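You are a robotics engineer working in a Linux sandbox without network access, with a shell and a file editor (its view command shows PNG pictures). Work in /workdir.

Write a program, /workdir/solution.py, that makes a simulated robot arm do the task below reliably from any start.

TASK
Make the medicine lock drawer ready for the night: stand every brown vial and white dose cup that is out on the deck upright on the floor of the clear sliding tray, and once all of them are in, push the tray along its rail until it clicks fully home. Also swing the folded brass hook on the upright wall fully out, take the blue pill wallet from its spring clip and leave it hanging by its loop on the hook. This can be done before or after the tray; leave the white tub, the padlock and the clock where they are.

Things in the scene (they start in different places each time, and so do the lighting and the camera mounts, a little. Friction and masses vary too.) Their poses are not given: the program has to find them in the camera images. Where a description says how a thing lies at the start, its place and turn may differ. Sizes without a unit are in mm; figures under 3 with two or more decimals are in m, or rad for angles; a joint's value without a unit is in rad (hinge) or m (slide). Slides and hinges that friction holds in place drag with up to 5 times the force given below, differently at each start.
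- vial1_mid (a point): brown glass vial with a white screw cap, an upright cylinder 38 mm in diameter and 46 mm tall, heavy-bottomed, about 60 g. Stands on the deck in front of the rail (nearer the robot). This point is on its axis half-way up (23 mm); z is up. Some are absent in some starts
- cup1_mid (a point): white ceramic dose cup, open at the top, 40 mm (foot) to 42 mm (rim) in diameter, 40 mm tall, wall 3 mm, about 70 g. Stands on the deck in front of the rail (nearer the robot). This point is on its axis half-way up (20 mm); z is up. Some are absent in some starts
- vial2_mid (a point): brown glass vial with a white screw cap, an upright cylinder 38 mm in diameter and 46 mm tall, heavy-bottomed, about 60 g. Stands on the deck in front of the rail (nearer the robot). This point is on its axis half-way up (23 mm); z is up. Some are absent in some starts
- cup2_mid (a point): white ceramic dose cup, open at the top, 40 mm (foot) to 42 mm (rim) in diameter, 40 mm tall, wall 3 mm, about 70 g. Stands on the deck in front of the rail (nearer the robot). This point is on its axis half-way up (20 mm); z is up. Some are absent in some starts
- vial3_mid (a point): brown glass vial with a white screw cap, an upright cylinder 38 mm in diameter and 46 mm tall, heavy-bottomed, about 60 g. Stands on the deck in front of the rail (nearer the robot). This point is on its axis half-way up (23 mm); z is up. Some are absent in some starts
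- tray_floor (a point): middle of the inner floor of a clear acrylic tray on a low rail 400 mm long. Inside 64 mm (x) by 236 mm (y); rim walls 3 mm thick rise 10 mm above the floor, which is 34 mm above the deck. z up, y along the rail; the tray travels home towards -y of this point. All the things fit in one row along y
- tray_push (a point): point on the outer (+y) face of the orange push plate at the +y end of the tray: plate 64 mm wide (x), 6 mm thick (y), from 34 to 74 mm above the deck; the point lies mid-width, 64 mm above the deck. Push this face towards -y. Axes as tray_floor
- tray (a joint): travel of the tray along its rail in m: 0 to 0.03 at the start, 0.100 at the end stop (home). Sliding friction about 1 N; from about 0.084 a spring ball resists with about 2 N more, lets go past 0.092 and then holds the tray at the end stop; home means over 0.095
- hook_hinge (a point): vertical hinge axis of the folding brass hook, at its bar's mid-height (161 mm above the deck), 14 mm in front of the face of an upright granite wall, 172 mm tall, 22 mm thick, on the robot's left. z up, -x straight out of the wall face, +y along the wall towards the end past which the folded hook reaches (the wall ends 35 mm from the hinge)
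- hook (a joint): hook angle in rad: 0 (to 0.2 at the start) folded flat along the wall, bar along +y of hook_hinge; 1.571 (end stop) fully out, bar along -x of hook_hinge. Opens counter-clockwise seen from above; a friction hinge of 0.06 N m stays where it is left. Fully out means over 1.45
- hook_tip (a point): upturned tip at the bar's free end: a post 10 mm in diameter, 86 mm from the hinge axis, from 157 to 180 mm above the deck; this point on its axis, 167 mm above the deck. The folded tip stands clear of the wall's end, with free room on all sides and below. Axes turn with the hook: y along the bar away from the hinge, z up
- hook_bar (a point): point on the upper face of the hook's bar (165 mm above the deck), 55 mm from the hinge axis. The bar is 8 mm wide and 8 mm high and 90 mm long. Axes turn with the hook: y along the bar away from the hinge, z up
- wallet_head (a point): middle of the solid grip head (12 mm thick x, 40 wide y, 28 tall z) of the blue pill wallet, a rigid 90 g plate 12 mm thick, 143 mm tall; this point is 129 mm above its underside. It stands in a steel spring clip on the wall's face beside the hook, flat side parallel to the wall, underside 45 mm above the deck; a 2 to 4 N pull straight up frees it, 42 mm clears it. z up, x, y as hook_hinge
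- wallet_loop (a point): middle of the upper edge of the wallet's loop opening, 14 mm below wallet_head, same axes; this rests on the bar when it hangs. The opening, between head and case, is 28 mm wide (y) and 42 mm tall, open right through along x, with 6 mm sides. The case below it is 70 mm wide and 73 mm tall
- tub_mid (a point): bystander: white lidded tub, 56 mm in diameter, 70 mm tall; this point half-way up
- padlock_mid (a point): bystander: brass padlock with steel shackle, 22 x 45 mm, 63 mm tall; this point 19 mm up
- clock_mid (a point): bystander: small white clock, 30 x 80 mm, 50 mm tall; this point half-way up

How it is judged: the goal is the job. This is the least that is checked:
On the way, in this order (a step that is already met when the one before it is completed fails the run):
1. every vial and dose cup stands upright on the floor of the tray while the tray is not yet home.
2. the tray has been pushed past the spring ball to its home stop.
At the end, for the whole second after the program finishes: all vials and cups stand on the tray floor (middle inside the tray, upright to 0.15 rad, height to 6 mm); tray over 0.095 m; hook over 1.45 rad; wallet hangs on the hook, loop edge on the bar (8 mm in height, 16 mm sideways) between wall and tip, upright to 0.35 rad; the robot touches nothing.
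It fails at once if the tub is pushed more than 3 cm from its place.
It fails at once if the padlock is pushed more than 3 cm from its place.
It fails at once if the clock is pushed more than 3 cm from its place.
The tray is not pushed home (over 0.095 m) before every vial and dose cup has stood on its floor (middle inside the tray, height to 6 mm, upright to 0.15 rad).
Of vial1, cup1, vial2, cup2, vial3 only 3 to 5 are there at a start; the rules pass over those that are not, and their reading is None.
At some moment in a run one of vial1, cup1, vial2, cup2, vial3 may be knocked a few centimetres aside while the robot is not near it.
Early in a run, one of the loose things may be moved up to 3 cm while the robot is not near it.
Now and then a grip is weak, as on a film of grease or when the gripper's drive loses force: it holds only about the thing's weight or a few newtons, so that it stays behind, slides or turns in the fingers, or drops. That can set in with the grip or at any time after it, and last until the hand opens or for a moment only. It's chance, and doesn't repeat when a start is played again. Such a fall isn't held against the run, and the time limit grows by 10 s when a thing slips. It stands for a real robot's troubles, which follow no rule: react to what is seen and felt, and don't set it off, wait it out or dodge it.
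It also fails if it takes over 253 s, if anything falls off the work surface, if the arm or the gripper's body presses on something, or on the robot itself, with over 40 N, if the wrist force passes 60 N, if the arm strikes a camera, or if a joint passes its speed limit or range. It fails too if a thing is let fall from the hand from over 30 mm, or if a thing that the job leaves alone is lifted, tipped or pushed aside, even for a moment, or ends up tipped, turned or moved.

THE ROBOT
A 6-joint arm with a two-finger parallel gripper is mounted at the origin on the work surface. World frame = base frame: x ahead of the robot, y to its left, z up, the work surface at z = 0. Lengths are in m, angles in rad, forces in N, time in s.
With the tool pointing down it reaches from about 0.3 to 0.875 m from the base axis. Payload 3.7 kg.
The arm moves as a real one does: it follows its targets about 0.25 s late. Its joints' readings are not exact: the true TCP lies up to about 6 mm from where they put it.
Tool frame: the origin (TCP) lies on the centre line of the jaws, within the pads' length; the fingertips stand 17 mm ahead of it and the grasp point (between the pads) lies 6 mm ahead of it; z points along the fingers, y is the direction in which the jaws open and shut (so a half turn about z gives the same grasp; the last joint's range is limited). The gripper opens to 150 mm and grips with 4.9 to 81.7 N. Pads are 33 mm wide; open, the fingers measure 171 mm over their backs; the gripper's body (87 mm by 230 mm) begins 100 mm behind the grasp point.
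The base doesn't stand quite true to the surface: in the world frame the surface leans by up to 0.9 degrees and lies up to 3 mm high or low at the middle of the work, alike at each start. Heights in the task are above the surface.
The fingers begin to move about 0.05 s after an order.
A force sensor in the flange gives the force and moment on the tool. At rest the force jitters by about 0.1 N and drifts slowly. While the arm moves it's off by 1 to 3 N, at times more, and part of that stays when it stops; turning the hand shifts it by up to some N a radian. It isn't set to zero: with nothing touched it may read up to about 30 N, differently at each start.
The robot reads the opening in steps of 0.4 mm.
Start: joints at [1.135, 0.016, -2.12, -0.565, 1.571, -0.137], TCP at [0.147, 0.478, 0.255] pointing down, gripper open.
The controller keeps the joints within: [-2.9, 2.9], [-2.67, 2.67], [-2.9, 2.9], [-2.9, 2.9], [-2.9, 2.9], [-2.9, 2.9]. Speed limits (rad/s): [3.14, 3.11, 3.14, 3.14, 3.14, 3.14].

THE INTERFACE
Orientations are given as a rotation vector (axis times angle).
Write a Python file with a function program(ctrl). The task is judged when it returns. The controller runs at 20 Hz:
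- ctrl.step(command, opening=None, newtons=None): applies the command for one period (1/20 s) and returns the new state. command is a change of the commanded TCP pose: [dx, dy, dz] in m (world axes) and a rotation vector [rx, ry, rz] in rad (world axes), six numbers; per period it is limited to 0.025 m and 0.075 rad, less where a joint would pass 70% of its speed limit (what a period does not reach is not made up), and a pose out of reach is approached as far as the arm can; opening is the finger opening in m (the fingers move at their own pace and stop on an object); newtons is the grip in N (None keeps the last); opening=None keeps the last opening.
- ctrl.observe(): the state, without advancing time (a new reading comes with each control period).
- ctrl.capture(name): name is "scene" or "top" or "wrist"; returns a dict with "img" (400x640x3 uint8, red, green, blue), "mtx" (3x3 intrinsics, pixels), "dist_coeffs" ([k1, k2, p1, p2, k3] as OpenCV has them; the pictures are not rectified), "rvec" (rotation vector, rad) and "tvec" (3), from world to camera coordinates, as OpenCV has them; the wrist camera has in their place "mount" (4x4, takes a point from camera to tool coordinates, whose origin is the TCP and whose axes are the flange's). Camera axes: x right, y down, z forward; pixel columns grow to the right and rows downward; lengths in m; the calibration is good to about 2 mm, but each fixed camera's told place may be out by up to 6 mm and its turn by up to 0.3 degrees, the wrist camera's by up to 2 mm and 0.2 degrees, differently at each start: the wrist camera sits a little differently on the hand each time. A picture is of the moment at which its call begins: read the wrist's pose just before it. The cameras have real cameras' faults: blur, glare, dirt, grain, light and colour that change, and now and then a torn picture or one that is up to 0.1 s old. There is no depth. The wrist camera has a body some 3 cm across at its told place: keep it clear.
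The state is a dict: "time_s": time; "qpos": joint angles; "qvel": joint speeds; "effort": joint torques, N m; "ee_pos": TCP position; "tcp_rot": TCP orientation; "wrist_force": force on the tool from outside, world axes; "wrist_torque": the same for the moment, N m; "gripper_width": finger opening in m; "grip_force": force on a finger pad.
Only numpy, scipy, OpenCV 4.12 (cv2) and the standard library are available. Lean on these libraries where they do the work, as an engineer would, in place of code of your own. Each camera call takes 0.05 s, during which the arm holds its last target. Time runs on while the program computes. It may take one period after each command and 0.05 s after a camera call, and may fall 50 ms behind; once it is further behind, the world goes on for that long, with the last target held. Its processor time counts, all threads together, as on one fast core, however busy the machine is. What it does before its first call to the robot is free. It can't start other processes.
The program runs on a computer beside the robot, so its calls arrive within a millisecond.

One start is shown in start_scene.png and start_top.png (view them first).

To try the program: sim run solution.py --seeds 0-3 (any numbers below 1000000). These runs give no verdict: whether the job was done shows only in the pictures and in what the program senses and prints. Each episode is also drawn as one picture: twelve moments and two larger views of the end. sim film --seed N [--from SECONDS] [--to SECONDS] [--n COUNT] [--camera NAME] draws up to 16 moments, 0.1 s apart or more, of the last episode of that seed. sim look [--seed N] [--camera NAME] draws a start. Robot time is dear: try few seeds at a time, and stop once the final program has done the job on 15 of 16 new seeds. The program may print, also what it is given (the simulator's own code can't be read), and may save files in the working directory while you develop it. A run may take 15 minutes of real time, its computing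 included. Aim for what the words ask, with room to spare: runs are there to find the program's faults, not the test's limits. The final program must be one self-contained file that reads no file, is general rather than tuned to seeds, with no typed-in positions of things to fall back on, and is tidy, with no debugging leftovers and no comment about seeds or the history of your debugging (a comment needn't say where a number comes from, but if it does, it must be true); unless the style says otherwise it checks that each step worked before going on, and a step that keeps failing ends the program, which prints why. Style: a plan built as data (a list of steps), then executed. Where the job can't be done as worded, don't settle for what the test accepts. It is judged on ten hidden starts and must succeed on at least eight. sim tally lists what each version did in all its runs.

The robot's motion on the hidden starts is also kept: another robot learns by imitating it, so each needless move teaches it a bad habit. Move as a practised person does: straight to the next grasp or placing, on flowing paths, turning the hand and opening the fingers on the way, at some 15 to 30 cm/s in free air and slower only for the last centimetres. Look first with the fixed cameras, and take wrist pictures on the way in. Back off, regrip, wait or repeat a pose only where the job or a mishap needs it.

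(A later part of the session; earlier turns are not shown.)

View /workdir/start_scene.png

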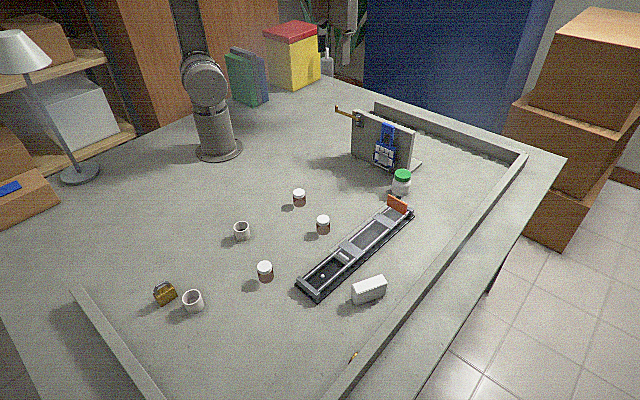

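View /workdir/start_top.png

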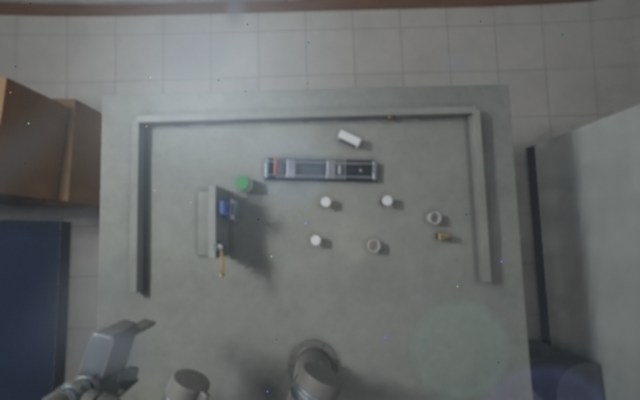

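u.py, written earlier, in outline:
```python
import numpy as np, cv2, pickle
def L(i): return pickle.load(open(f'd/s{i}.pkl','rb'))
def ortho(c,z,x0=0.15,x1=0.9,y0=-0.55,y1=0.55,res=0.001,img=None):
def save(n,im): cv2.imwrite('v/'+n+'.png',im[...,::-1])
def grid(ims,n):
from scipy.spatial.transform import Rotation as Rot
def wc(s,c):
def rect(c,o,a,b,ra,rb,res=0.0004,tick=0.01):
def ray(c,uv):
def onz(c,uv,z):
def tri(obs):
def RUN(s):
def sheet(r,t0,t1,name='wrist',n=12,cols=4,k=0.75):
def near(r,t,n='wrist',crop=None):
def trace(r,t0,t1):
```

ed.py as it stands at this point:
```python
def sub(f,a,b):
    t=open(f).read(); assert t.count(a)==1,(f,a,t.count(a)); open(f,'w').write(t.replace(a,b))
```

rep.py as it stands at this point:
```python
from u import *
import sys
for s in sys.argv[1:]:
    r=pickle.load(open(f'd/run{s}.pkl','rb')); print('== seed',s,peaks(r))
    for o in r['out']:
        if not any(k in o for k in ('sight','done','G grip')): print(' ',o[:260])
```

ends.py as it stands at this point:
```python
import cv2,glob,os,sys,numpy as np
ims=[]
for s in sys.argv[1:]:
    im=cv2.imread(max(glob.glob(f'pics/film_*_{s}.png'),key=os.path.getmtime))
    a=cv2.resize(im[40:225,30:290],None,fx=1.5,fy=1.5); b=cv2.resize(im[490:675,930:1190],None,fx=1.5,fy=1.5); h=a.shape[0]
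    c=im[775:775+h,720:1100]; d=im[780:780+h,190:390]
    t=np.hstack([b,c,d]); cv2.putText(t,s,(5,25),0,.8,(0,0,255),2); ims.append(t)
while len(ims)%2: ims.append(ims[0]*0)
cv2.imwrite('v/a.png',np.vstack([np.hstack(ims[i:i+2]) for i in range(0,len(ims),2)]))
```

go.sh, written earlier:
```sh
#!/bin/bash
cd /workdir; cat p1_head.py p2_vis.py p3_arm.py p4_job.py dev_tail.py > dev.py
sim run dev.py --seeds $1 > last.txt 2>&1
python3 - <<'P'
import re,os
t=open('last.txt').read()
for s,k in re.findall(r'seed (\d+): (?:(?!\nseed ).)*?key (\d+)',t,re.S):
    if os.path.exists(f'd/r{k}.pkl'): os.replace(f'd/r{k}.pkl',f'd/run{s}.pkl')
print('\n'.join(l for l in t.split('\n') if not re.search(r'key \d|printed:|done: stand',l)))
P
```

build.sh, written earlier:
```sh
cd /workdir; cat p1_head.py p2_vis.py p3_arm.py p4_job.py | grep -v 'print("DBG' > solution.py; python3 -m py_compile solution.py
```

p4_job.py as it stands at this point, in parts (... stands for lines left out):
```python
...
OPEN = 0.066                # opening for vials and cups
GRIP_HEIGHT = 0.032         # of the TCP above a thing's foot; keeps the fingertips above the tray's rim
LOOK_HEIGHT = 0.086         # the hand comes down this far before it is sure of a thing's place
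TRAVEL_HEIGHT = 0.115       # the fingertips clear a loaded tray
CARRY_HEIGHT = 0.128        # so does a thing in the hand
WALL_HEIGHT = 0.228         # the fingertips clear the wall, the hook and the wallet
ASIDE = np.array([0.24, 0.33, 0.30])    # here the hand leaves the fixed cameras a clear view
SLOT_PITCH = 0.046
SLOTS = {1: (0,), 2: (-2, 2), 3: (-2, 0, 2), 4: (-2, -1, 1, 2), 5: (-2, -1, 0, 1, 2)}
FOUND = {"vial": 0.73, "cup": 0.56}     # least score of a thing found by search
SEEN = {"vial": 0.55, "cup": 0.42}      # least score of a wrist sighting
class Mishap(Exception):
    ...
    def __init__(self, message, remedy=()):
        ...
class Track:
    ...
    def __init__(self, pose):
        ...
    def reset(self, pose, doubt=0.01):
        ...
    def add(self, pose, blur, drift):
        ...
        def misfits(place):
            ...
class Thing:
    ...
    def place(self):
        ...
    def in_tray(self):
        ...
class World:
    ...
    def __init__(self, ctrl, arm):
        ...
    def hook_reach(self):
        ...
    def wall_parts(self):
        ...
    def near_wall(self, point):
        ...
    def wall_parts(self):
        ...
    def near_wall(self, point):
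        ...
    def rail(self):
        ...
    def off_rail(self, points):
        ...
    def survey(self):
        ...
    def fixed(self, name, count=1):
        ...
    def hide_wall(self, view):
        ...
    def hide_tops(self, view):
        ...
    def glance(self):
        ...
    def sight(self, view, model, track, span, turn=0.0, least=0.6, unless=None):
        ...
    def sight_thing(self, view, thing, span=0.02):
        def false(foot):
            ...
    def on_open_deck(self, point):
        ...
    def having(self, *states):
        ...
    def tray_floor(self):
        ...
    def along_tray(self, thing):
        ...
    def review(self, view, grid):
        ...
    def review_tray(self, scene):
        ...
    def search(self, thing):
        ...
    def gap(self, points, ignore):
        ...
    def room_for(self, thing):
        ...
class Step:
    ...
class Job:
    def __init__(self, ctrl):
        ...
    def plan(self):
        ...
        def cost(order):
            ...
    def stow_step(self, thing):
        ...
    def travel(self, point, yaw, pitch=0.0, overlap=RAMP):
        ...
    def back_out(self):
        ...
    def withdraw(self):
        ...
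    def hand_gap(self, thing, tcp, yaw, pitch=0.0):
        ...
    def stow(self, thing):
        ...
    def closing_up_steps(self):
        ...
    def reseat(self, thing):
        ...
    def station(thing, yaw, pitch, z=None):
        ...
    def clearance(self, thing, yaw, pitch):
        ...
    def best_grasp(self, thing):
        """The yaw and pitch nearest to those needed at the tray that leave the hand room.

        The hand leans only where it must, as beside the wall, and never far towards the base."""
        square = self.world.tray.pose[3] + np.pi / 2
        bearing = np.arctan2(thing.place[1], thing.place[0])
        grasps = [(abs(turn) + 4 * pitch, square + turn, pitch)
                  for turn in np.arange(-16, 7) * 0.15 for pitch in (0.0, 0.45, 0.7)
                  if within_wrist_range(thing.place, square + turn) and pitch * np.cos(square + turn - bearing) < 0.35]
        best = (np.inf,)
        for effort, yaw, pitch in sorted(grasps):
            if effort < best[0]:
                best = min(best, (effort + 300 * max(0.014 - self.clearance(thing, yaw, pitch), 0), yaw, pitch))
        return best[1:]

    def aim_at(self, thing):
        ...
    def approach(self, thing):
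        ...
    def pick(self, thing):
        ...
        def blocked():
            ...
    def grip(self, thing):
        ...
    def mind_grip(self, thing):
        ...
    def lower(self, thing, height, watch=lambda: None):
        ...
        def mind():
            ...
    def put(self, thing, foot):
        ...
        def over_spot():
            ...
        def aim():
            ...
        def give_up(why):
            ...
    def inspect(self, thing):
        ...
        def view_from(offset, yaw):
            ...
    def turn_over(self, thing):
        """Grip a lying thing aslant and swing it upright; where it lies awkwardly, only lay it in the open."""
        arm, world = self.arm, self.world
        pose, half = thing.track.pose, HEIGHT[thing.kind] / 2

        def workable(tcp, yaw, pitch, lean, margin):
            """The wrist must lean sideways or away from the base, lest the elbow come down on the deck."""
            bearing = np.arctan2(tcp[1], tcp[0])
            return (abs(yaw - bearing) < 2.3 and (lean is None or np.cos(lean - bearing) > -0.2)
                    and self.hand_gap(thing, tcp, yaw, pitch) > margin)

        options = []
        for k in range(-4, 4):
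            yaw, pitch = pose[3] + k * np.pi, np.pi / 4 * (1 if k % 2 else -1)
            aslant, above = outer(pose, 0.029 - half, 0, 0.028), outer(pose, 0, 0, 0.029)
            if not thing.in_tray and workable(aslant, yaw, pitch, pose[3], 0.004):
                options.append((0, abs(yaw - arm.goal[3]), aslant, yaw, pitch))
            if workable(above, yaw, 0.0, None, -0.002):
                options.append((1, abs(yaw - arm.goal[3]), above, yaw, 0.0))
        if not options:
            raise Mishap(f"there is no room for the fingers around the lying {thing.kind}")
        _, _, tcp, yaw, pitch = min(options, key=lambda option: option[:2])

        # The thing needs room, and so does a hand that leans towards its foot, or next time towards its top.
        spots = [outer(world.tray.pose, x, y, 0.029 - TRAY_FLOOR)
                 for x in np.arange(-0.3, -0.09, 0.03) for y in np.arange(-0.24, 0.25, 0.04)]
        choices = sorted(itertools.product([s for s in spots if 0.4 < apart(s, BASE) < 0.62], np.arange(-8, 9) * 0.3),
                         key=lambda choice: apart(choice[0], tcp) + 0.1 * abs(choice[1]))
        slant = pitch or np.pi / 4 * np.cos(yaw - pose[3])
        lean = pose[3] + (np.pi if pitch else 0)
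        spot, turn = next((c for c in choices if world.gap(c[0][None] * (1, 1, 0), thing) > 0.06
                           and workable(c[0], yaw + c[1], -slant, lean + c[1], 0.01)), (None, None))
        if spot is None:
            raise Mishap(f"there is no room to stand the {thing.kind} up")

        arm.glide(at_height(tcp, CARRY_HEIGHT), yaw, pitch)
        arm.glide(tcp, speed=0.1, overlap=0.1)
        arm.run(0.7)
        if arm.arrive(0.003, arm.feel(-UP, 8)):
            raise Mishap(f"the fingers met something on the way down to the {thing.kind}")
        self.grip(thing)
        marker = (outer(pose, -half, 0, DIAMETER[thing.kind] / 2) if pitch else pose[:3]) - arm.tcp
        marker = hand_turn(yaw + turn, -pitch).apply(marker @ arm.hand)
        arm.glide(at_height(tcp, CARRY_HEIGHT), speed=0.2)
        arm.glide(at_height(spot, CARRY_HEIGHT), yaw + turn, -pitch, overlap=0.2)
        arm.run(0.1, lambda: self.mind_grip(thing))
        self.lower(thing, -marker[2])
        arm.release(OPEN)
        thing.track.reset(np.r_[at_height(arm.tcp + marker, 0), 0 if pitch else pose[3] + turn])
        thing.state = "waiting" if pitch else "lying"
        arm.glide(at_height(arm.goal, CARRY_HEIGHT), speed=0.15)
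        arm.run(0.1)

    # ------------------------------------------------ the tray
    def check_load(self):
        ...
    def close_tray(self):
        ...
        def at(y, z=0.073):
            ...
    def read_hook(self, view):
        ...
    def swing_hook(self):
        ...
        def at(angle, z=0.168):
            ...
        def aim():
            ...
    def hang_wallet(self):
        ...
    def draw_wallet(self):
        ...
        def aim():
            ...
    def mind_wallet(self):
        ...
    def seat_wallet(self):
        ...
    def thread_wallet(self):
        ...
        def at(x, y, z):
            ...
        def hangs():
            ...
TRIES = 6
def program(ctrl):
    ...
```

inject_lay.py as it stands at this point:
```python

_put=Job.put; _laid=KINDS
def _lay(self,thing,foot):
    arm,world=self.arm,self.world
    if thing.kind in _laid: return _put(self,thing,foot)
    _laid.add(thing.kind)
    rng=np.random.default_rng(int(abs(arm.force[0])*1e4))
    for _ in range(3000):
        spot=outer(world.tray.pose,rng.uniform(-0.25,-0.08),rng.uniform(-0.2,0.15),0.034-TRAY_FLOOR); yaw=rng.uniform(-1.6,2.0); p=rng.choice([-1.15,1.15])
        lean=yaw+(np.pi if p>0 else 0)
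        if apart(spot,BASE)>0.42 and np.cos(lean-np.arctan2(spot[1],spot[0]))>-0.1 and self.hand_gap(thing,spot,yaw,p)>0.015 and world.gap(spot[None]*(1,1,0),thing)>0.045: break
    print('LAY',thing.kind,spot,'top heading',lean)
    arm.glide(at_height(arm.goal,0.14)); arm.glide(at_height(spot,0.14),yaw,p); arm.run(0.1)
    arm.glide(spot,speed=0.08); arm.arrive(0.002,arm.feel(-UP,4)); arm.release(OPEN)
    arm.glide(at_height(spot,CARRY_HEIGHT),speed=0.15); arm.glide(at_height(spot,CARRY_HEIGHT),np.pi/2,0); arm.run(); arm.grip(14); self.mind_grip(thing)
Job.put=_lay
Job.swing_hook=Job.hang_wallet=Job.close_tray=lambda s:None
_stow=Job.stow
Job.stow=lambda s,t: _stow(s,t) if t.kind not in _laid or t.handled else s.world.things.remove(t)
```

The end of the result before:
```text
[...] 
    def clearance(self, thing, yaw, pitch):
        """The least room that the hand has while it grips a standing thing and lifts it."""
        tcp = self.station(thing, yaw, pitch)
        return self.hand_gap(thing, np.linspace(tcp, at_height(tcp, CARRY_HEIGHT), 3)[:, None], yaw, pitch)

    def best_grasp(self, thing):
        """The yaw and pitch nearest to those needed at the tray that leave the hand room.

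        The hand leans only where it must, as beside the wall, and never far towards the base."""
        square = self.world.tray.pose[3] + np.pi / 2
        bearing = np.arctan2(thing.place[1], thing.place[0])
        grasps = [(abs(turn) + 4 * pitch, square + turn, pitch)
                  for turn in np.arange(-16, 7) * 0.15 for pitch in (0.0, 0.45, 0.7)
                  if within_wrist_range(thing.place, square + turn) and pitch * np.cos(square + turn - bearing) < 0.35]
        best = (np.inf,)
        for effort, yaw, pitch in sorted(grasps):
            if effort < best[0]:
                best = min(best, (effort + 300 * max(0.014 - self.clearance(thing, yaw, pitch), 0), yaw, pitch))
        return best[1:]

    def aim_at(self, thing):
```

```bash
cd /workdir; python3 - <<'E'
from u import *
r=RUN(11)
for st,c,op in r['steps']:
    if st['time_s']>73.5: print('%.2f'%st['time_s'],(st['ee_pos']*1e3).round(),st['qpos'].round(2),st['effort'].round(0),Rot.from_rotvec(st['tcp_rot']).as_matrix()[:,2].round(2))
E
sim film --seed 11 --from 72.5 --to 76.4 --n 12 | tail -1
```

View /workdir/pics/part_3_11.png

```text
73.55 [437.  13.  27.] [ 0.3   0.84 -2.54 -1.69  0.78  1.73] [ -2. -31.   0.  -3.  -1.  -0.] [ 0.13 -0.7  -0.7 ]
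73.60 [438.  13.  28.] [ 0.3   0.84 -2.54 -1.69  0.78  1.73] [ -2. -30.  -0.  -4.  -1.  -0.] [ 0.13 -0.7  -0.7 ]
73.65 [438.  13.  28.] [ 0.3   0.84 -2.54 -1.68  0.78  1.73] [ -2. -32.  -0.  -3.  -1.  -0.] [ 0.13 -0.7  -0.7 ]
73.70 [438.  13.  29.] [ 0.3   0.83 -2.54 -1.68  0.78  1.73] [ -2. -36.  -0.  -3.  -1.  -0.] [ 0.13 -0.7  -0.7 ]
73.75 [437.  13.  30.] [ 0.3   0.83 -2.54 -1.67  0.78  1.73] [ -2. -40.  -0.  -3.  -1.  -0.] [ 0.13 -0.7  -0.7 ]
73.80 [437.  13.  33.] [ 0.3   0.82 -2.54 -1.67  0.78  1.73] [ -1. -44.   0.  -3.  -1.  -0.] [ 0.13 -0.7  -0.7 ]
73.85 [437.  13.  36.] [ 0.3   0.8  -2.54 -1.65  0.78  1.73] [ -1. -44.   0.  -3.  -1.  -0.] [ 0.13 -0.71 -0.7 ]
73.90 [437.  13.  40.] [ 0.3   0.78 -2.54 -1.63  0.78  1.73] [ -1. -42.   1.  -3.  -1.  -0.] [ 0.13 -0.71 -0.7 ]
73.95 [437.  13.  46.] [ 0.3   0.76 -2.55 -1.61  0.78  1.73] [ -0. -40.   1.  -3.  -1.   0.] [ 0.13 -0.71 -0.7 ]
74.00 [437.  13.  52.] [ 0.3   0.74 -2.55 -1.59  0.78  1.73] [  0. -37.   2.  -3.  -1.   0.] [ 0.13 -0.71 -0.7 ]
74.05 [437.  13.  58.] [ 0.3   0.71 -2.55 -1.56  0.78  1.73] [  1. -34.   2.  -3.  -1.   0.] [ 0.13 -0.7  -0.7 ]
74.10 [438.  13.  66.] [ 0.3   0.68 -2.55 -1.53  0.78  1.74] [  1. -32.   3.  -3.  -1.   0.] [ 0.13 -0.7  -0.7 ]
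74.15 [437.  13.  73.] [ 0.3   0.65 -2.55 -1.5   0.78  1.74] [  2. -31.   5.  -3.  -1.   0.] [ 0.13 -0.7  -0.7 ]
74.20 [437.  13.  80.] [ 0.3   0.62 -2.55 -1.47  0.78  1.74] [  2. -29.   7.  -3.  -1.   0.] [ 0.13 -0.71 -0.7 ]
74.25 [437.  13.  87.] [ 0.3   0.58 -2.55 -1.43  0.78  1.74] [  3. -27.   7.  -3.  -1.   0.] [ 0.13 -0.71 -0.7 ]
74.30 [437.  13.  94.] [ 0.3   0.55 -2.54 -1.4   0.78  1.74] [  3. -24.   7.  -3.  -1.   0.] [ 0.13 -0.71 -0.7 ]
74.35 [437.  13. 102.] [ 0.3   0.52 -2.54 -1.37  0.78  1.74] [  2. -19.   7.  -3.  -1.   0.] [ 0.13 -0.7  -0.7 ]
74.40 [438.  14. 108.] [ 0.3   0.5  -2.54 -1.34  0.78  1.74] [  2. -15.   7.  -4.  -1.   0.] [ 0.13 -0.7  -0.7 ]
74.50 [438.  14. 118.] [ 0.3   0.46 -2.53 -1.3   0.78  1.74] [  2. -11.   7.  -4.  -1.   0.] [ 0.13 -0.7  -0.7 ]
74.55 [438.  14. 122.] [ 0.3   0.44 -2.53 -1.28  0.78  1.74] [ 2. -7.  6. -5. -1. -0.] [ 0.13 -0.7  -0.7 ]
74.65 [439.  14. 125.] [ 0.3   0.43 -2.53 -1.29  0.78  1.72] [-2. -8.  2. -6. -1. -0.] [ 0.14 -0.7  -0.7 ]
74.70 [438.  15. 126.] [ 0.3   0.44 -2.54 -1.31  0.78  1.7 ] [-3. -7.  3. -7. -1. -0.] [ 0.15 -0.7  -0.7 ]
74.80 [438.  15. 127.] [ 0.3   0.45 -2.56 -1.38  0.79  1.66] [ -3. -10.   4.  -6.  -1.  -0.] [ 0.16 -0.69 -0.71]
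74.85 [438.  14. 126.] [ 0.3   0.46 -2.57 -1.42  0.79  1.63] [ -3. -12.   5.  -7.  -1.  -0.] [ 0.17 -0.68 -0.71]
74.95 [438.  14. 126.] [ 0.29  0.49 -2.6  -1.52  0.8   1.57] [ -2. -13.   4.  -5.  -1.   0.] [ 0.2  -0.67 -0.72]
75.00 [438.  14. 126.] [ 0.29  0.51 -2.61 -1.56  0.81  1.54] [ -2. -14.   4.  -6.  -1.  -0.] [ 0.21 -0.66 -0.72]
75.10 [438.  14. 125.] [ 0.28  0.55 -2.64 -1.67  0.82  1.48] [ -2. -15.   3.  -5.  -1.  -0.] [ 0.23 -0.64 -0.73]
75.15 [438.  14. 125.] [ 0.28  0.57 -2.65 -1.72  0.83  1.45] [ -2. -16.   3.  -6.  -1.  -0.] [ 0.24 -0.64 -0.73]
75.25 [438.  13. 125.] [ 0.27  0.61 -2.67 -1.83  0.84  1.38] [ -2. -17.   2.  -5.  -1.   0.] [ 0.26 -0.62 -0.74]
75.30 [438.  13. 125.] [ 0.27  0.63 -2.69 -1.88  0.85  1.35] [ -2. -17.   2.  -6.  -1.  -0.] [ 0.27 -0.61 -0.75]
75.40 [438.  13. 125.] [ 0.26  0.67 -2.71 -1.99  0.87  1.28] [ -2. -17.   1.  -5.  -1.   0.] [ 0.3  -0.59 -0.75]
75.45 [438.  13. 124.] [ 0.25  0.69 -2.72 -2.04  0.88  1.25] [ -2. -18.   0.  -6.  -1.  -0.] [ 0.31 -0.58 -0.76]
75.55 [438.  13. 124.] [ 0.24  0.74 -2.73 -2.14  0.91  1.18] [ -2. -18.  -1.  -5.  -1.   0.] [ 0.33 -0.55 -0.77]
75.60 [438.  13. 124.] [ 0.23  0.76 -2.74 -2.19  0.92  1.14] [ -3. -19.  -1.  -6.  -1.  -0.] [ 0.34 -0.54 -0.77]
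75.70 [438.  13. 124.] [ 0.22  0.81 -2.76 -2.29  0.95  1.07] [ -2. -19.  -2.  -5.  -1.   0.] [ 0.36 -0.52 -0.78]
75.75 [438.  13. 124.] [ 0.21  0.83 -2.77 -2.34  0.96  1.04] [ -3. -20.  -2.  -6.  -0.  -0.] [ 0.37 -0.5  -0.78]
75.85 [438.  13. 124.] [ 0.19  0.87 -2.78 -2.43  1.    0.96] [ -2. -20.  -3.  -5.  -1.   0.] [ 0.38 -0.48 -0.79]
75.90 [438.  12. 123.] [ 0.18  0.89 -2.79 -2.47  1.02  0.93] [ -3. -21.  -4.  -6.  -0.  -0.] [ 0.39 -0.46 -0.8 ]
76.00 [438.  12. 123.] [ 0.16  0.93 -2.8  -2.56  1.06  0.84] [ -2. -21.  -4.  -5.  -1.   0.] [ 0.41 -0.43 -0.81]
76.05 [438.  12. 123.] [ 0.15  0.95 -2.81 -2.6   1.08  0.8 ] [ -3. -22.  -5.  -6.  -0.  -0.] [ 0.42 -0.41 -0.81]
76.15 [438.  12. 122.] [ 0.12  0.99 -2.82 -2.68  1.13  0.72] [ -2. -23.  -5.  -5.  -0.   0.] [ 0.43 -0.37 -0.82]
76.20 [438.  11. 122.] [ 0.11  1.01 -2.83 -2.71  1.16  0.67] [ -3. -24.  -5.  -6.  -0.  -0.] [ 0.44 -0.36 -0.83]
76.30 [438.  11. 122.] [ 0.08  1.04 -2.84 -2.77  1.21  0.58] [ -1. -24.  -6.  -5.  -0.   0.] [ 0.45 -0.32 -0.84]
picture: /workdir/pics/part_3_11.png
```

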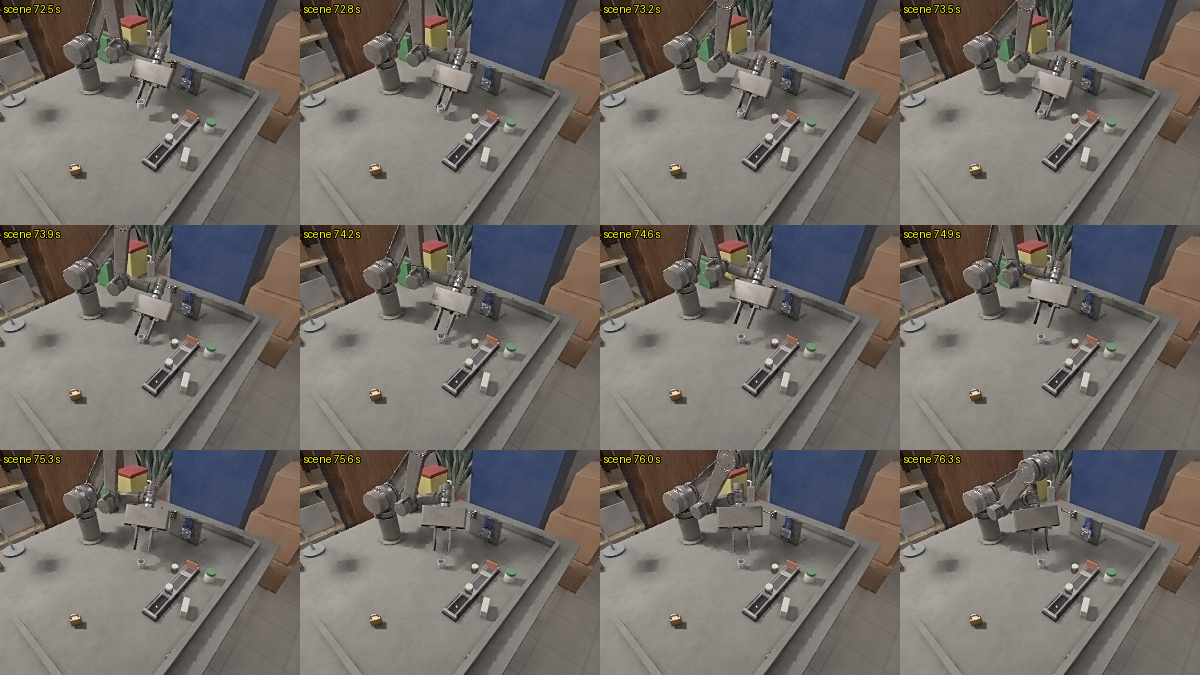

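```bash
cd /workdir; python3 - <<'E'
from ed import sub
f='p4_job.py'
sub(f,'''        grasps = [(abs(turn) + 4 * pitch, square + turn, pitch)
                  for turn in np.arange(-16, 7) * 0.15 for pitch in (0.0, 0.45, 0.7)
''','''        grasps = [(abs(turn) + 4 * pitch, square + turn, pitch) for turn in np.arange(-16, 7) * 0.15
                  for pitch in ((0.0, 0.45, 0.7) if abs(turn) < 0.65 else (0.0,))
''')
sub(f,'''        arm.glide(at_height(tcp, CARRY_HEIGHT), yaw, pitch)
        arm.glide(tcp, speed=0.1, overlap=0.1)
''','''        def swing_over(point, yaw, pitch):
            """The hand turns only while it is upright, so that it never leans towards the base."""
            arm.glide(arm.goal[:3], pitch=0.0, overlap=0.2)
            arm.glide(at_height(point, CARRY_HEIGHT), yaw)
            arm.glide(arm.goal[:3], pitch=pitch)

        swing_over(tcp, yaw, pitch)
        arm.glide(tcp, speed=0.1, overlap=0.1)
''')
sub(f,'''        arm.glide(at_height(spot, CARRY_HEIGHT), yaw + turn, -pitch, overlap=0.2)
''','''        swing_over(spot, yaw + turn, -pitch)
''')
sub(f,'''        arm.glide(at_height(arm.goal, CARRY_HEIGHT), speed=0.15)
        arm.run(0.1)
''','''        arm.glide(at_height(arm.goal, CARRY_HEIGHT), speed=0.15)
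        arm.glide(arm.goal[:3], pitch=0.0)
        arm.run(RAMP)
''')
E
sed -i 's/arm.glide(at_height(spot,0.14),yaw,p); /arm.glide(at_height(spot,0.14),yaw); arm.glide(arm.goal[:3],pitch=p); /; s/arm.glide(at_height(spot,CARRY_HEIGHT),np.pi\/2,0);/arm.glide(arm.goal[:3],pitch=0); arm.glide(arm.goal[:3],np.pi\/2);/' inject_lay.py; sed 's/KINDS/set()/' inject_lay.py > inj.py; ./go.sh 11,5 inj.py | grep -v drawn; python3 rep.py 11 5| cut -c1-140 | grep "DBG [imnp]"
```

```text
seed 11: ran (91.34 s, 1.19 s of it while the program computed)
  peaks (forces smoothed over 0.04 s; joint_speed as a share of its limit): {'wrist_N': 7.6, 'joint_speed': 0.44}
    LAY vial [0.4387 0.121  0.034 ] top heading 4.9168361503151266
     13.4 s  failed to stand a vial in the tray: the vial slipped from the fingers
     15.5 s  failed to stand a vial in the tray: the vial does not stand where it did
     21.6 s  failed to stand a vial in the tray: the vial does not stand where it did
    a vial has moved by 45 mm
    LAY cup [ 0.5398 -0.1492  0.034 ] top heading 4.674039718829344
     53.8 s  failed to stand a cup in the tray: the cup slipped from the fingers
     55.8 s  failed to stand a cup in the tray: the cup does not stand where it did
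    The tray is loaded and home, and the wallet hangs on the hook.
seed 5: ran (93.77 s, 1.32 s of it while the program computed)
  peaks (forces smoothed over 0.04 s; joint_speed as a share of its limit): {'wrist_N': 7.25, 'joint_speed': 0.53}
    LAY vial [ 0.5177 -0.3481  0.034 ] top heading 4.80845100420871
     12.7 s  failed to stand a vial in the tray: the vial slipped from the fingers
     14.8 s  failed to stand a vial in the tray: the vial does not stand where it did
    LAY cup [ 0.4968 -0.0711  0.034 ] top heading -1.4964102413669693
     56.0 s  failed to stand a cup in the tray: the cup slipped from the fingers
     58.1 s  failed to stand a cup in the tray: the cup does not stand where it did
     89.9 s  failed to check the tray once more: not everything is seen to stand in the tray
    The tray is loaded and home, and the wallet hangs on the hook.
2 run

  DBG news 0.6109608 [0.432 0.122 0.025]
  DBG inspect [0.4415 0.1165 0.     4.9142] 0.5872081545116042
  DBG put 37.075 [-0.2397  0.0804 -0.0093] -0.003956838718635999
  DBG put 43.825 [ 0.0004 -0.0909  0.0335] -0.00031695304891045384
  DBG news 0.6348075 [ 0.534 -0.152  0.025]
  DBG inspect [ 0.535  -0.1525  0.      4.6524] 0.771111086890811
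  DBG mouths [0.4538440704345703, 0.2644828466268686]
  DBG put 78.6083 [-0.1496 -0.1998 -0.0052] 0.00016075296191694205
  DBG put 89.1083 [0.0002 0.0003 0.0338] -0.000180585708674047
  DBG news 0.64863557 [ 0.52  -0.348  0.025]
  DBG inspect [ 0.52   -0.356   0.      4.7724] 0.5235054433642335
  DBG put 33.4917 [-0.1791 -0.1999 -0.0045] 0.0007366355773159201
  DBG put 40.3917 [ 0.0004 -0.0913  0.0334] -0.00032351021138084246
  DBG news 0.64146537 [ 0.498 -0.096  0.025]
  DBG inspect [ 0.499  -0.0725  0.      1.6308] 0.7222716362138931
  DBG mouths [0.2892318872305063, 0.5794879473172702]
  DBG put 80.025 [-0.1493  0.0802 -0.0056] -0.0002899161777061461
  DBG put 89.575 [0.0002 0.0009 0.0338] -0.00022245829728331779
```

```bash
cd /workdir; bash build.sh; awk 'length>120' solution.py; md5sum solution.py; sim run solution.py --seeds 300-307 > fin3.txt 2>&1; grep -v "done: \|drawn\|printed" fin3.txt; python3 ends.py $(seq 300 307)
```

View /workdir/v/a.png

```text
3a2e0892eba290154bf8e8a941629ab1  solution.py
seed 300: ran (39.34 s, 0.94 s of it while the program computed)
  peaks (forces smoothed over 0.04 s; joint_speed as a share of its limit): {'wrist_N': 20.7, 'joint_speed': 0.4}
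    The tray is loaded and home, and the wallet hangs on the hook.
seed 301: ran (44.41 s, 1.26 s of it while the program computed)
  peaks (forces smoothed over 0.04 s; joint_speed as a share of its limit): {'wrist_N': 19.36, 'joint_speed': 0.43}
    The tray is loaded and home, and the wallet hangs on the hook.
seed 302: ran (52.05 s, 0.8 s of it while the program computed)
  peaks (forces smoothed over 0.04 s; joint_speed as a share of its limit): {'wrist_N': 16.87, 'joint_speed': 0.44}
    a cup has moved by 20 mm
    The tray is loaded and home, and the wallet hangs on the hook.
seed 303: ran (49.48 s, 0.88 s of it while the program computed)
  peaks (forces smoothed over 0.04 s; joint_speed as a share of its limit): {'wrist_N': 19.08, 'joint_speed': 0.47}
    The tray is loaded and home, and the wallet hangs on the hook.
seed 304: ran (45.36 s, 0.51 s of it while the program computed)
  peaks (forces smoothed over 0.04 s; joint_speed as a share of its limit): {'wrist_N': 17.22, 'joint_speed': 0.43}
    The tray is loaded and home, and the wallet hangs on the hook.
seed 305: ran (45.17 s, 0.77 s of it while the program computed)
  peaks (forces smoothed over 0.04 s; joint_speed as a share of its limit): {'wrist_N': 15.84, 'joint_speed': 0.39}
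    a vial in the tray has moved by 13 mm
    The tray is loaded and home, and the wallet hangs on the hook.
seed 306: ran (44.08 s, 0.53 s of it while the program computed)
  peaks (forces smoothed over 0.04 s; joint_speed as a share of its limit): {'wrist_N': 19.21, 'joint_speed': 0.41}
    a vial has moved by 25 mm
    The tray is loaded and home, and the wallet hangs on the hook.
seed 307: ran (48.98 s, 0.68 s of it while the program computed)
  peaks (forces smoothed over 0.04 s; joint_speed as a share of its limit): {'wrist_N': 19.07, 'joint_speed': 0.42}
    a cup has moved by 28 mm
    The tray is loaded and home, and the wallet hangs on the hook.
8 run
```

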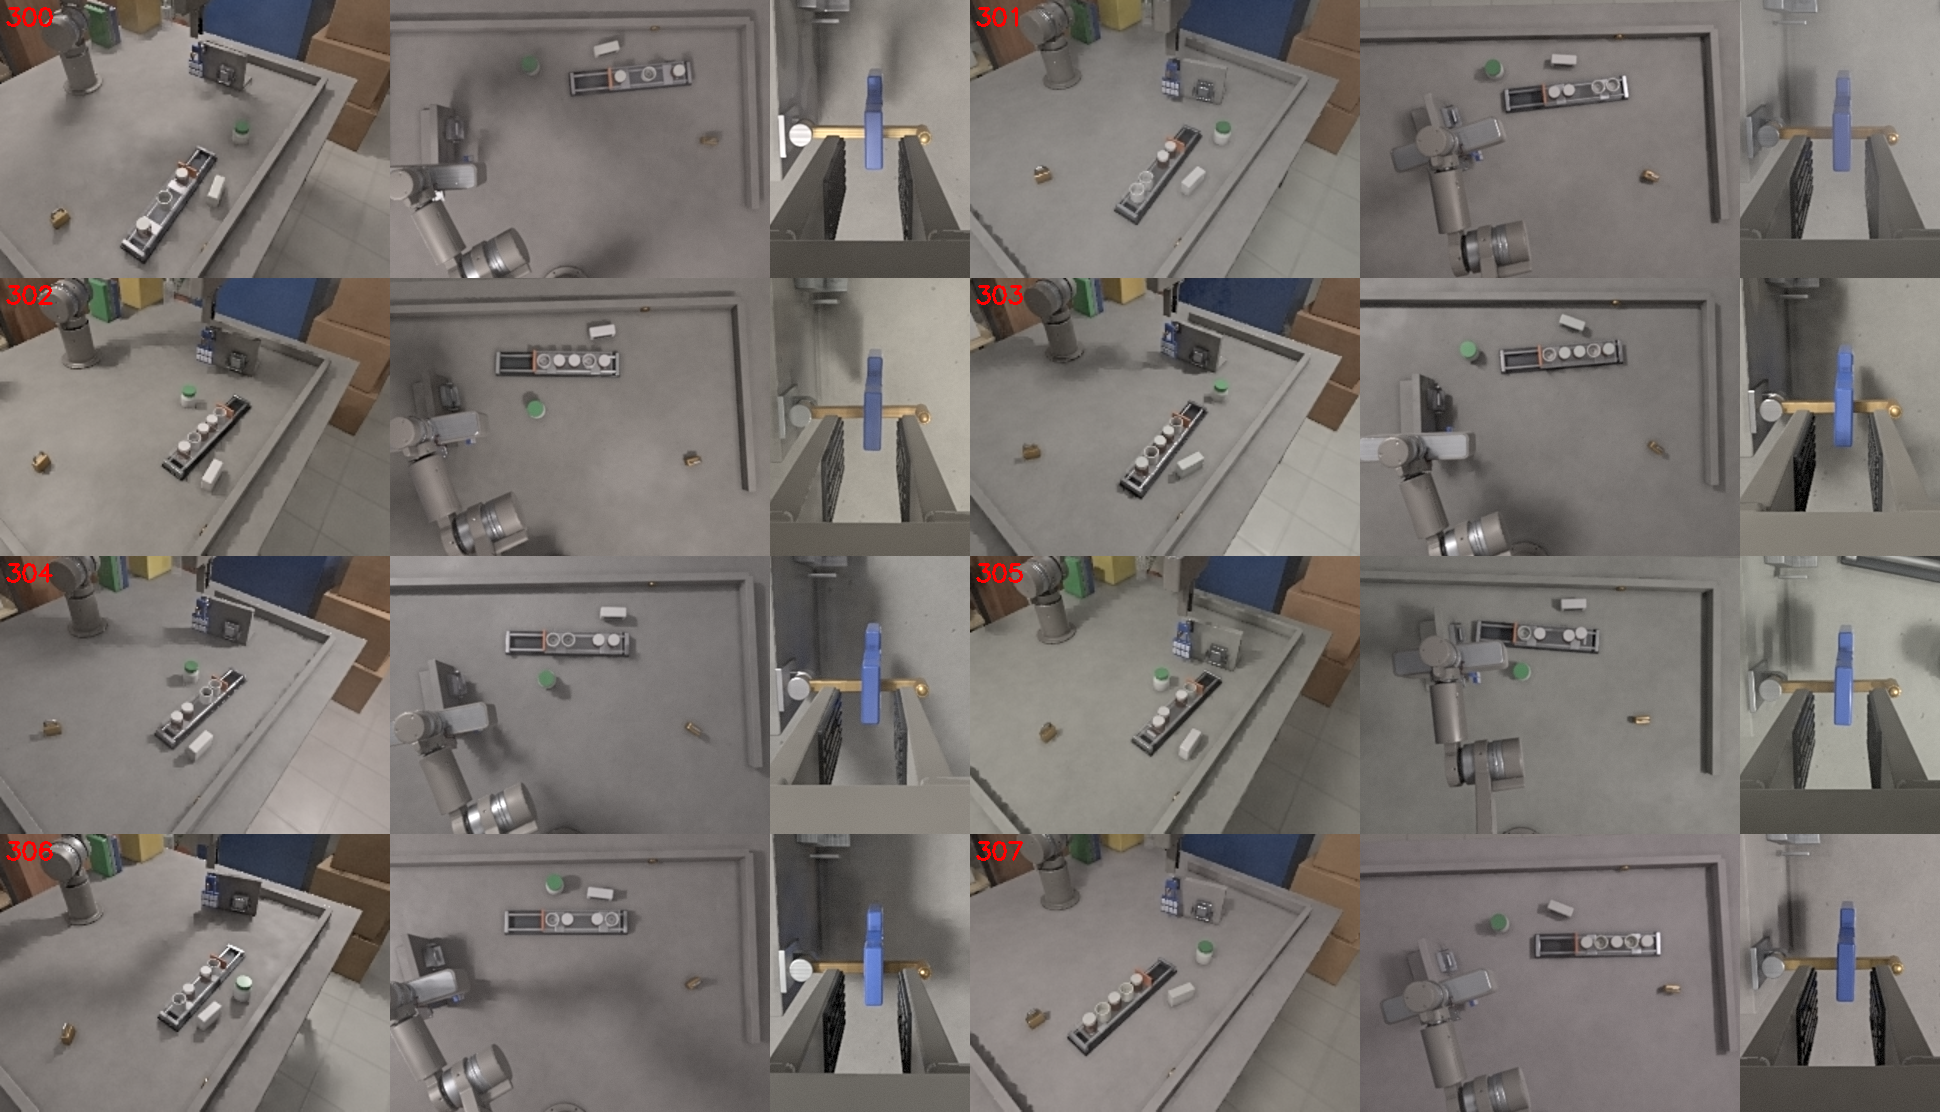

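```bash
cd /workdir; sim run solution.py --seeds 308-315 > fin4.txt 2>&1; grep -v "done: \|drawn\|printed" fin4.txt; python3 ends.py $(seq 308 315)
```

View /workdir/v/a.png

```text
seed 308: ran (50.47 s, 0.67 s of it while the program computed)
  peaks (forces smoothed over 0.04 s; joint_speed as a share of its limit): {'wrist_N': 17.42, 'joint_speed': 0.46}
     38.6 s  failed to hang the wallet on the hook: the wallet slipped from the fingers
    a cup in the tray has moved by 13 mm
    The tray is loaded and home, and the wallet hangs on the hook.
seed 309: ran (38.92 s, 0.52 s of it while the program computed)
  peaks (forces smoothed over 0.04 s; joint_speed as a share of its limit): {'wrist_N': 16.21, 'joint_speed': 0.42}
    a vial in the tray has moved by 27 mm
    The tray is loaded and home, and the wallet hangs on the hook.
seed 310: ran (48.95 s, 0.65 s of it while the program computed)
  peaks (forces smoothed over 0.04 s; joint_speed as a share of its limit): {'wrist_N': 18.5, 'joint_speed': 0.4}
    a vial has moved by 26 mm
    The tray is loaded and home, and the wallet hangs on the hook.
seed 311: ran (38.4 s, 0.35 s of it while the program computed)
  peaks (forces smoothed over 0.04 s; joint_speed as a share of its limit): {'wrist_N': 15.76, 'joint_speed': 0.43}
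    a cup in the tray has moved by 32 mm
    The tray is loaded and home, and the wallet hangs on the hook.
seed 312: ran (59.11 s, 0.91 s of it while the program computed)
  peaks (forces smoothed over 0.04 s; joint_speed as a share of its limit): {'wrist_N': 17.55, 'joint_speed': 0.43}
      5.3 s  failed to stand a vial in the tray: the vial slipped from the fingers
    a cup in the tray has moved by 17 mm
     35.8 s  failed to stand a vial in the tray: something is in the way in the tray
    a cup in the tray has moved by 10 mm
    The tray is loaded and home, and the wallet hangs on the hook.
seed 313: ran (45.64 s, 0.69 s of it while the program computed)
  peaks (forces smoothed over 0.04 s; joint_speed as a share of its limit): {'wrist_N': 18.53, 'joint_speed': 0.44}
    The tray is loaded and home, and the wallet hangs on the hook.
seed 314: ran (40.01 s, 0.46 s of it while the program computed)
  peaks (forces smoothed over 0.04 s; joint_speed as a share of its limit): {'wrist_N': 18.29, 'joint_speed': 0.39}
    a vial in the tray has moved by 10 mm
    The tray is loaded and home, and the wallet hangs on the hook.
seed 315: ran (39.23 s, 0.78 s of it while the program computed)
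  peaks (forces smoothed over 0.04 s; joint_speed as a share of its limit): {'wrist_N': 16.5, 'joint_speed': 0.42}
    The tray is loaded and home, and the wallet hangs on the hook.
8 run
```

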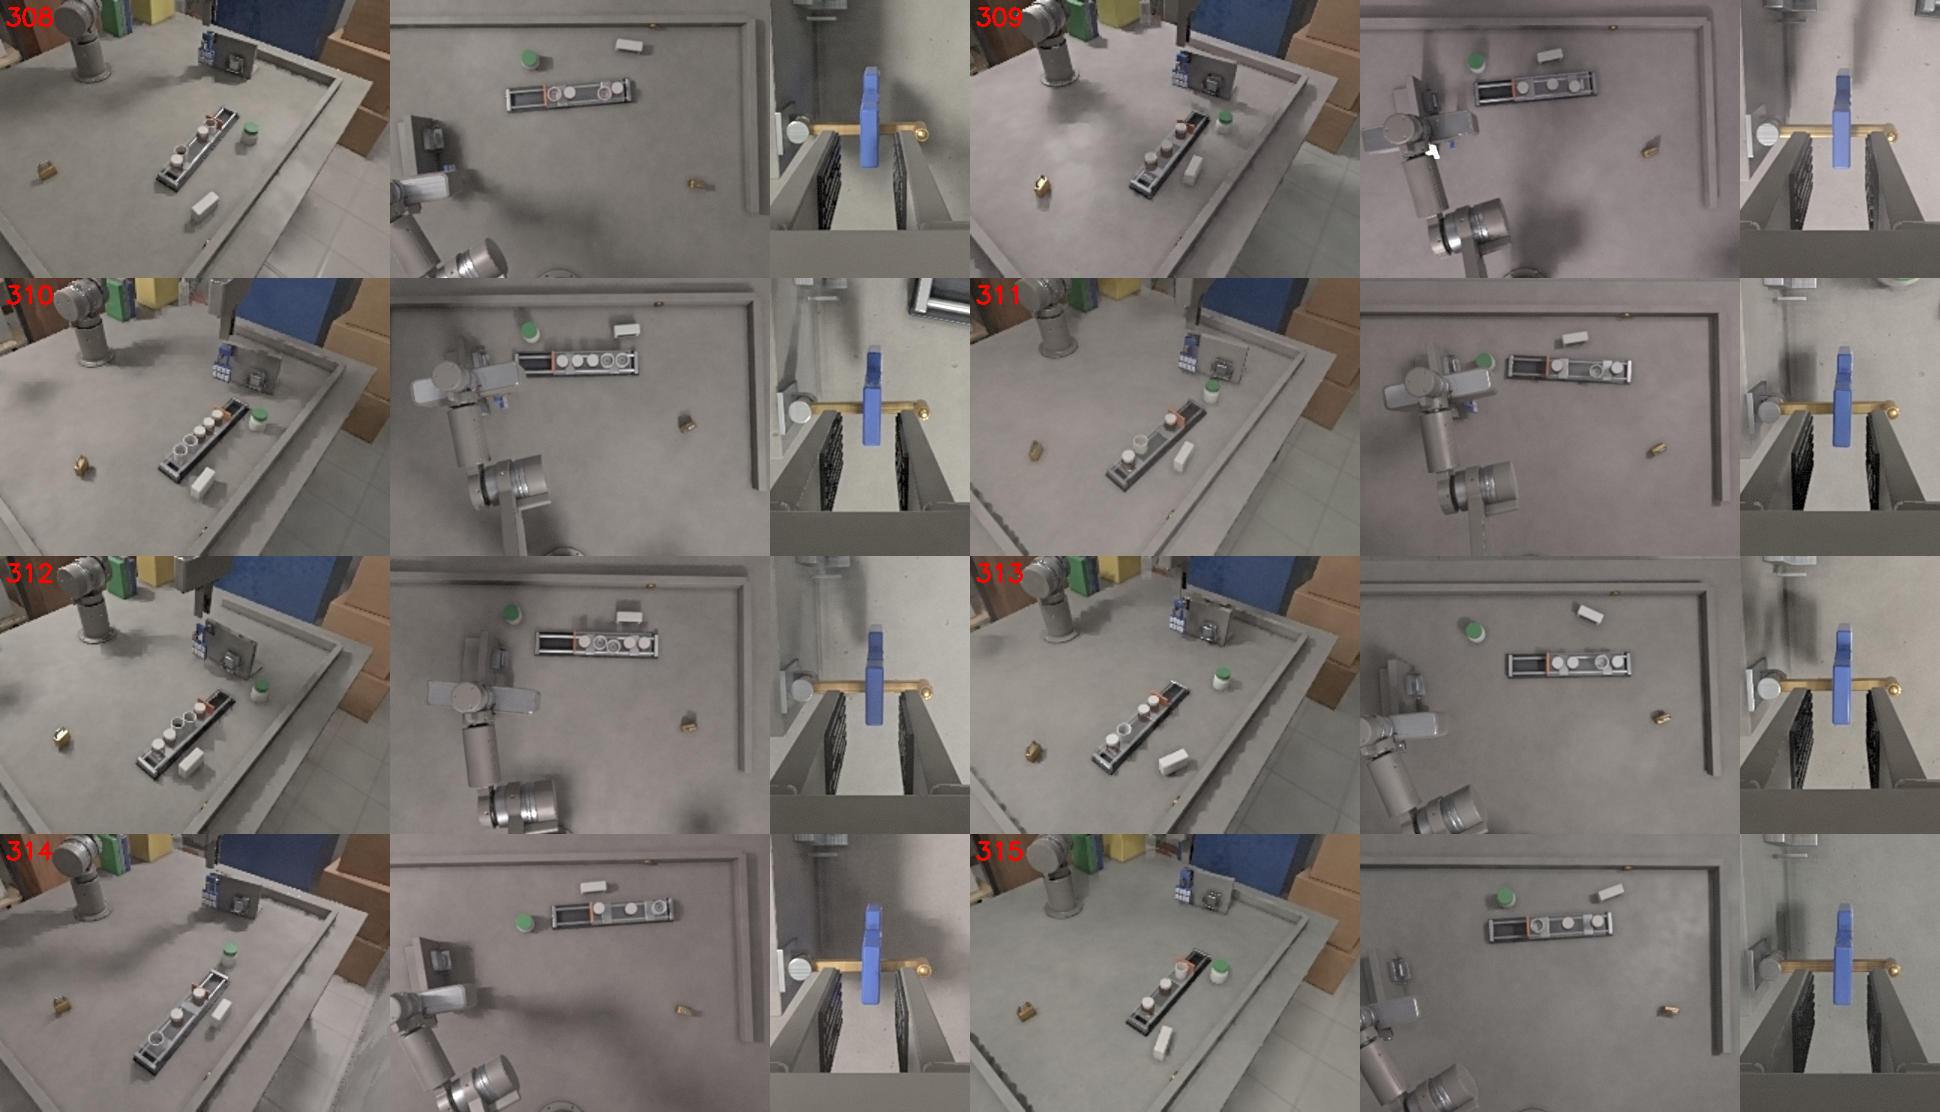

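```bash
cd /workdir; sim film --seed 312 --from 31.5 --to 41 --n 12 | tail -1; cp $(ls -t pics/part_* | head -1) v/a.png; sim tally | tail -25; md5sum solution.py; grep -n -i "dbg\|seed\|open(\|pickle" solution.py; grep -n "^import\|^from" solution.py; wc -l solution.py; grep -c "has moved" fin3.txt fin4.txt
```

View /workdir/v/a.png

```text
picture: /workdir/pics/part_4_312.png
versions 1-14: 66 runs
version 15, dev.py: 1 runs, on seeds 22; peak wrist force 15 N, highest fall 0 mm, largest shift of a thing to be left alone 0 mm
version 16, dev.py: 2 runs, on seeds 15,23; peak wrist force 20 N, highest fall 0 mm, largest shift of a thing to be left alone 0 mm
version 17, dev.py: 1 runs, on seeds 22; peak wrist force 16 N, highest fall 0 mm, largest shift of a thing to be left alone 0 mm
version 18, dev.py: 8 runs, on seeds 24-31; peak wrist force 21 N, highest fall 0 mm, largest shift of a thing to be left alone 0 mm
version 19, dev.py: 3 runs, on seeds 25,32-33; peak wrist force 23 N, highest fall 0 mm, largest shift of a thing to be left alone 0 mm
version 20, solution.py: 8 runs, on seeds 100-107; peak wrist force 22 N, highest fall 0 mm, largest shift of a thing to be left alone 0 mm
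version 21, dev.py: 1 runs, on seeds 102; peak wrist force 3 N, highest fall 0 mm, largest shift of a thing to be left alone 0 mm
version 22, dev.py: 2 runs, on seeds 18,102; peak wrist force 22 N, highest fall 0 mm, largest shift of a thing to be left alone 0 mm
version 23, solution.py: 8 runs, on seeds 200-207; peak wrist force 20 N, highest fall 0 mm, largest shift of a thing to be left alone 0 mm
version 24, dev.py: 1 runs, on seeds 11; peak wrist force 10 N, highest fall 1 mm, largest shift of a thing to be left alone 0 mm
version 25, dev.py: 2 runs, on seeds 5,11; peak wrist force 8 N, highest fall 1 mm, largest shift of a thing to be left alone 0 mm
version 26, solution.py as it stands: 16 runs, on seeds 300-315; peak wrist force 21 N, highest fall 2 mm, largest shift of a thing to be left alone 0 mm
3a2e0892eba290154bf8e8a941629ab1  solution.py
8:import itertools
9:from collections import deque
10:from dataclasses import dataclass
12:import cv2
13:import numpy as np
14:from scipy.spatial.transform import Rotation
1532 solution.py
fin3.txt:4
fin4.txt:7
```

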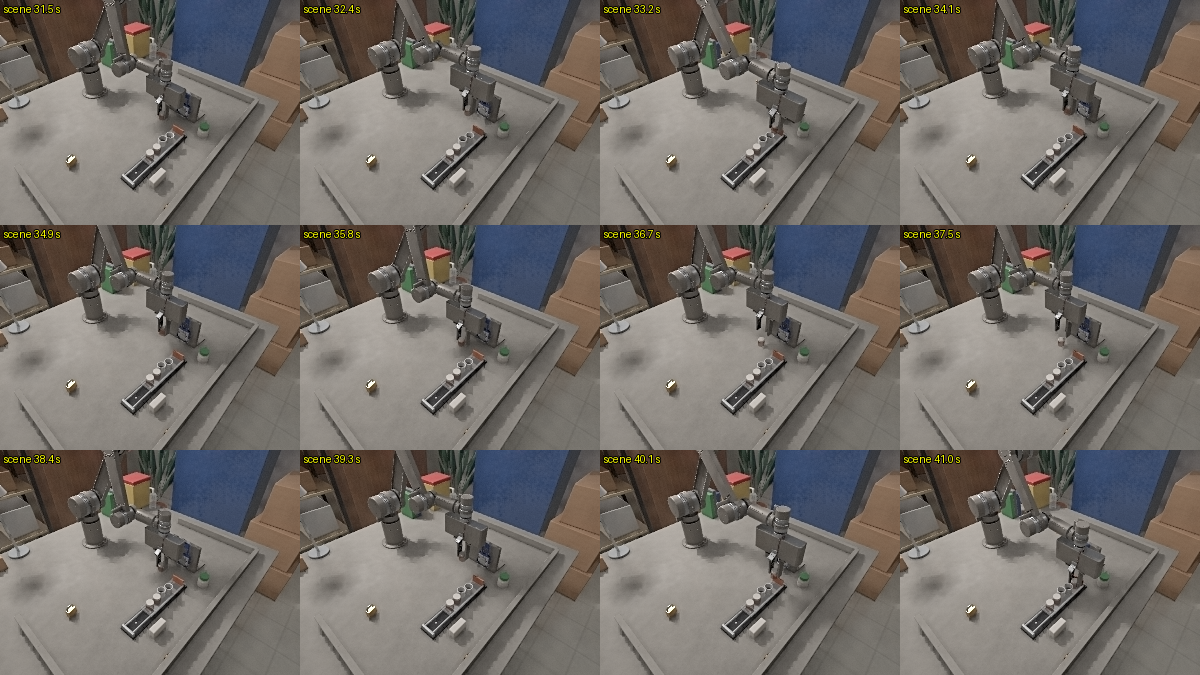

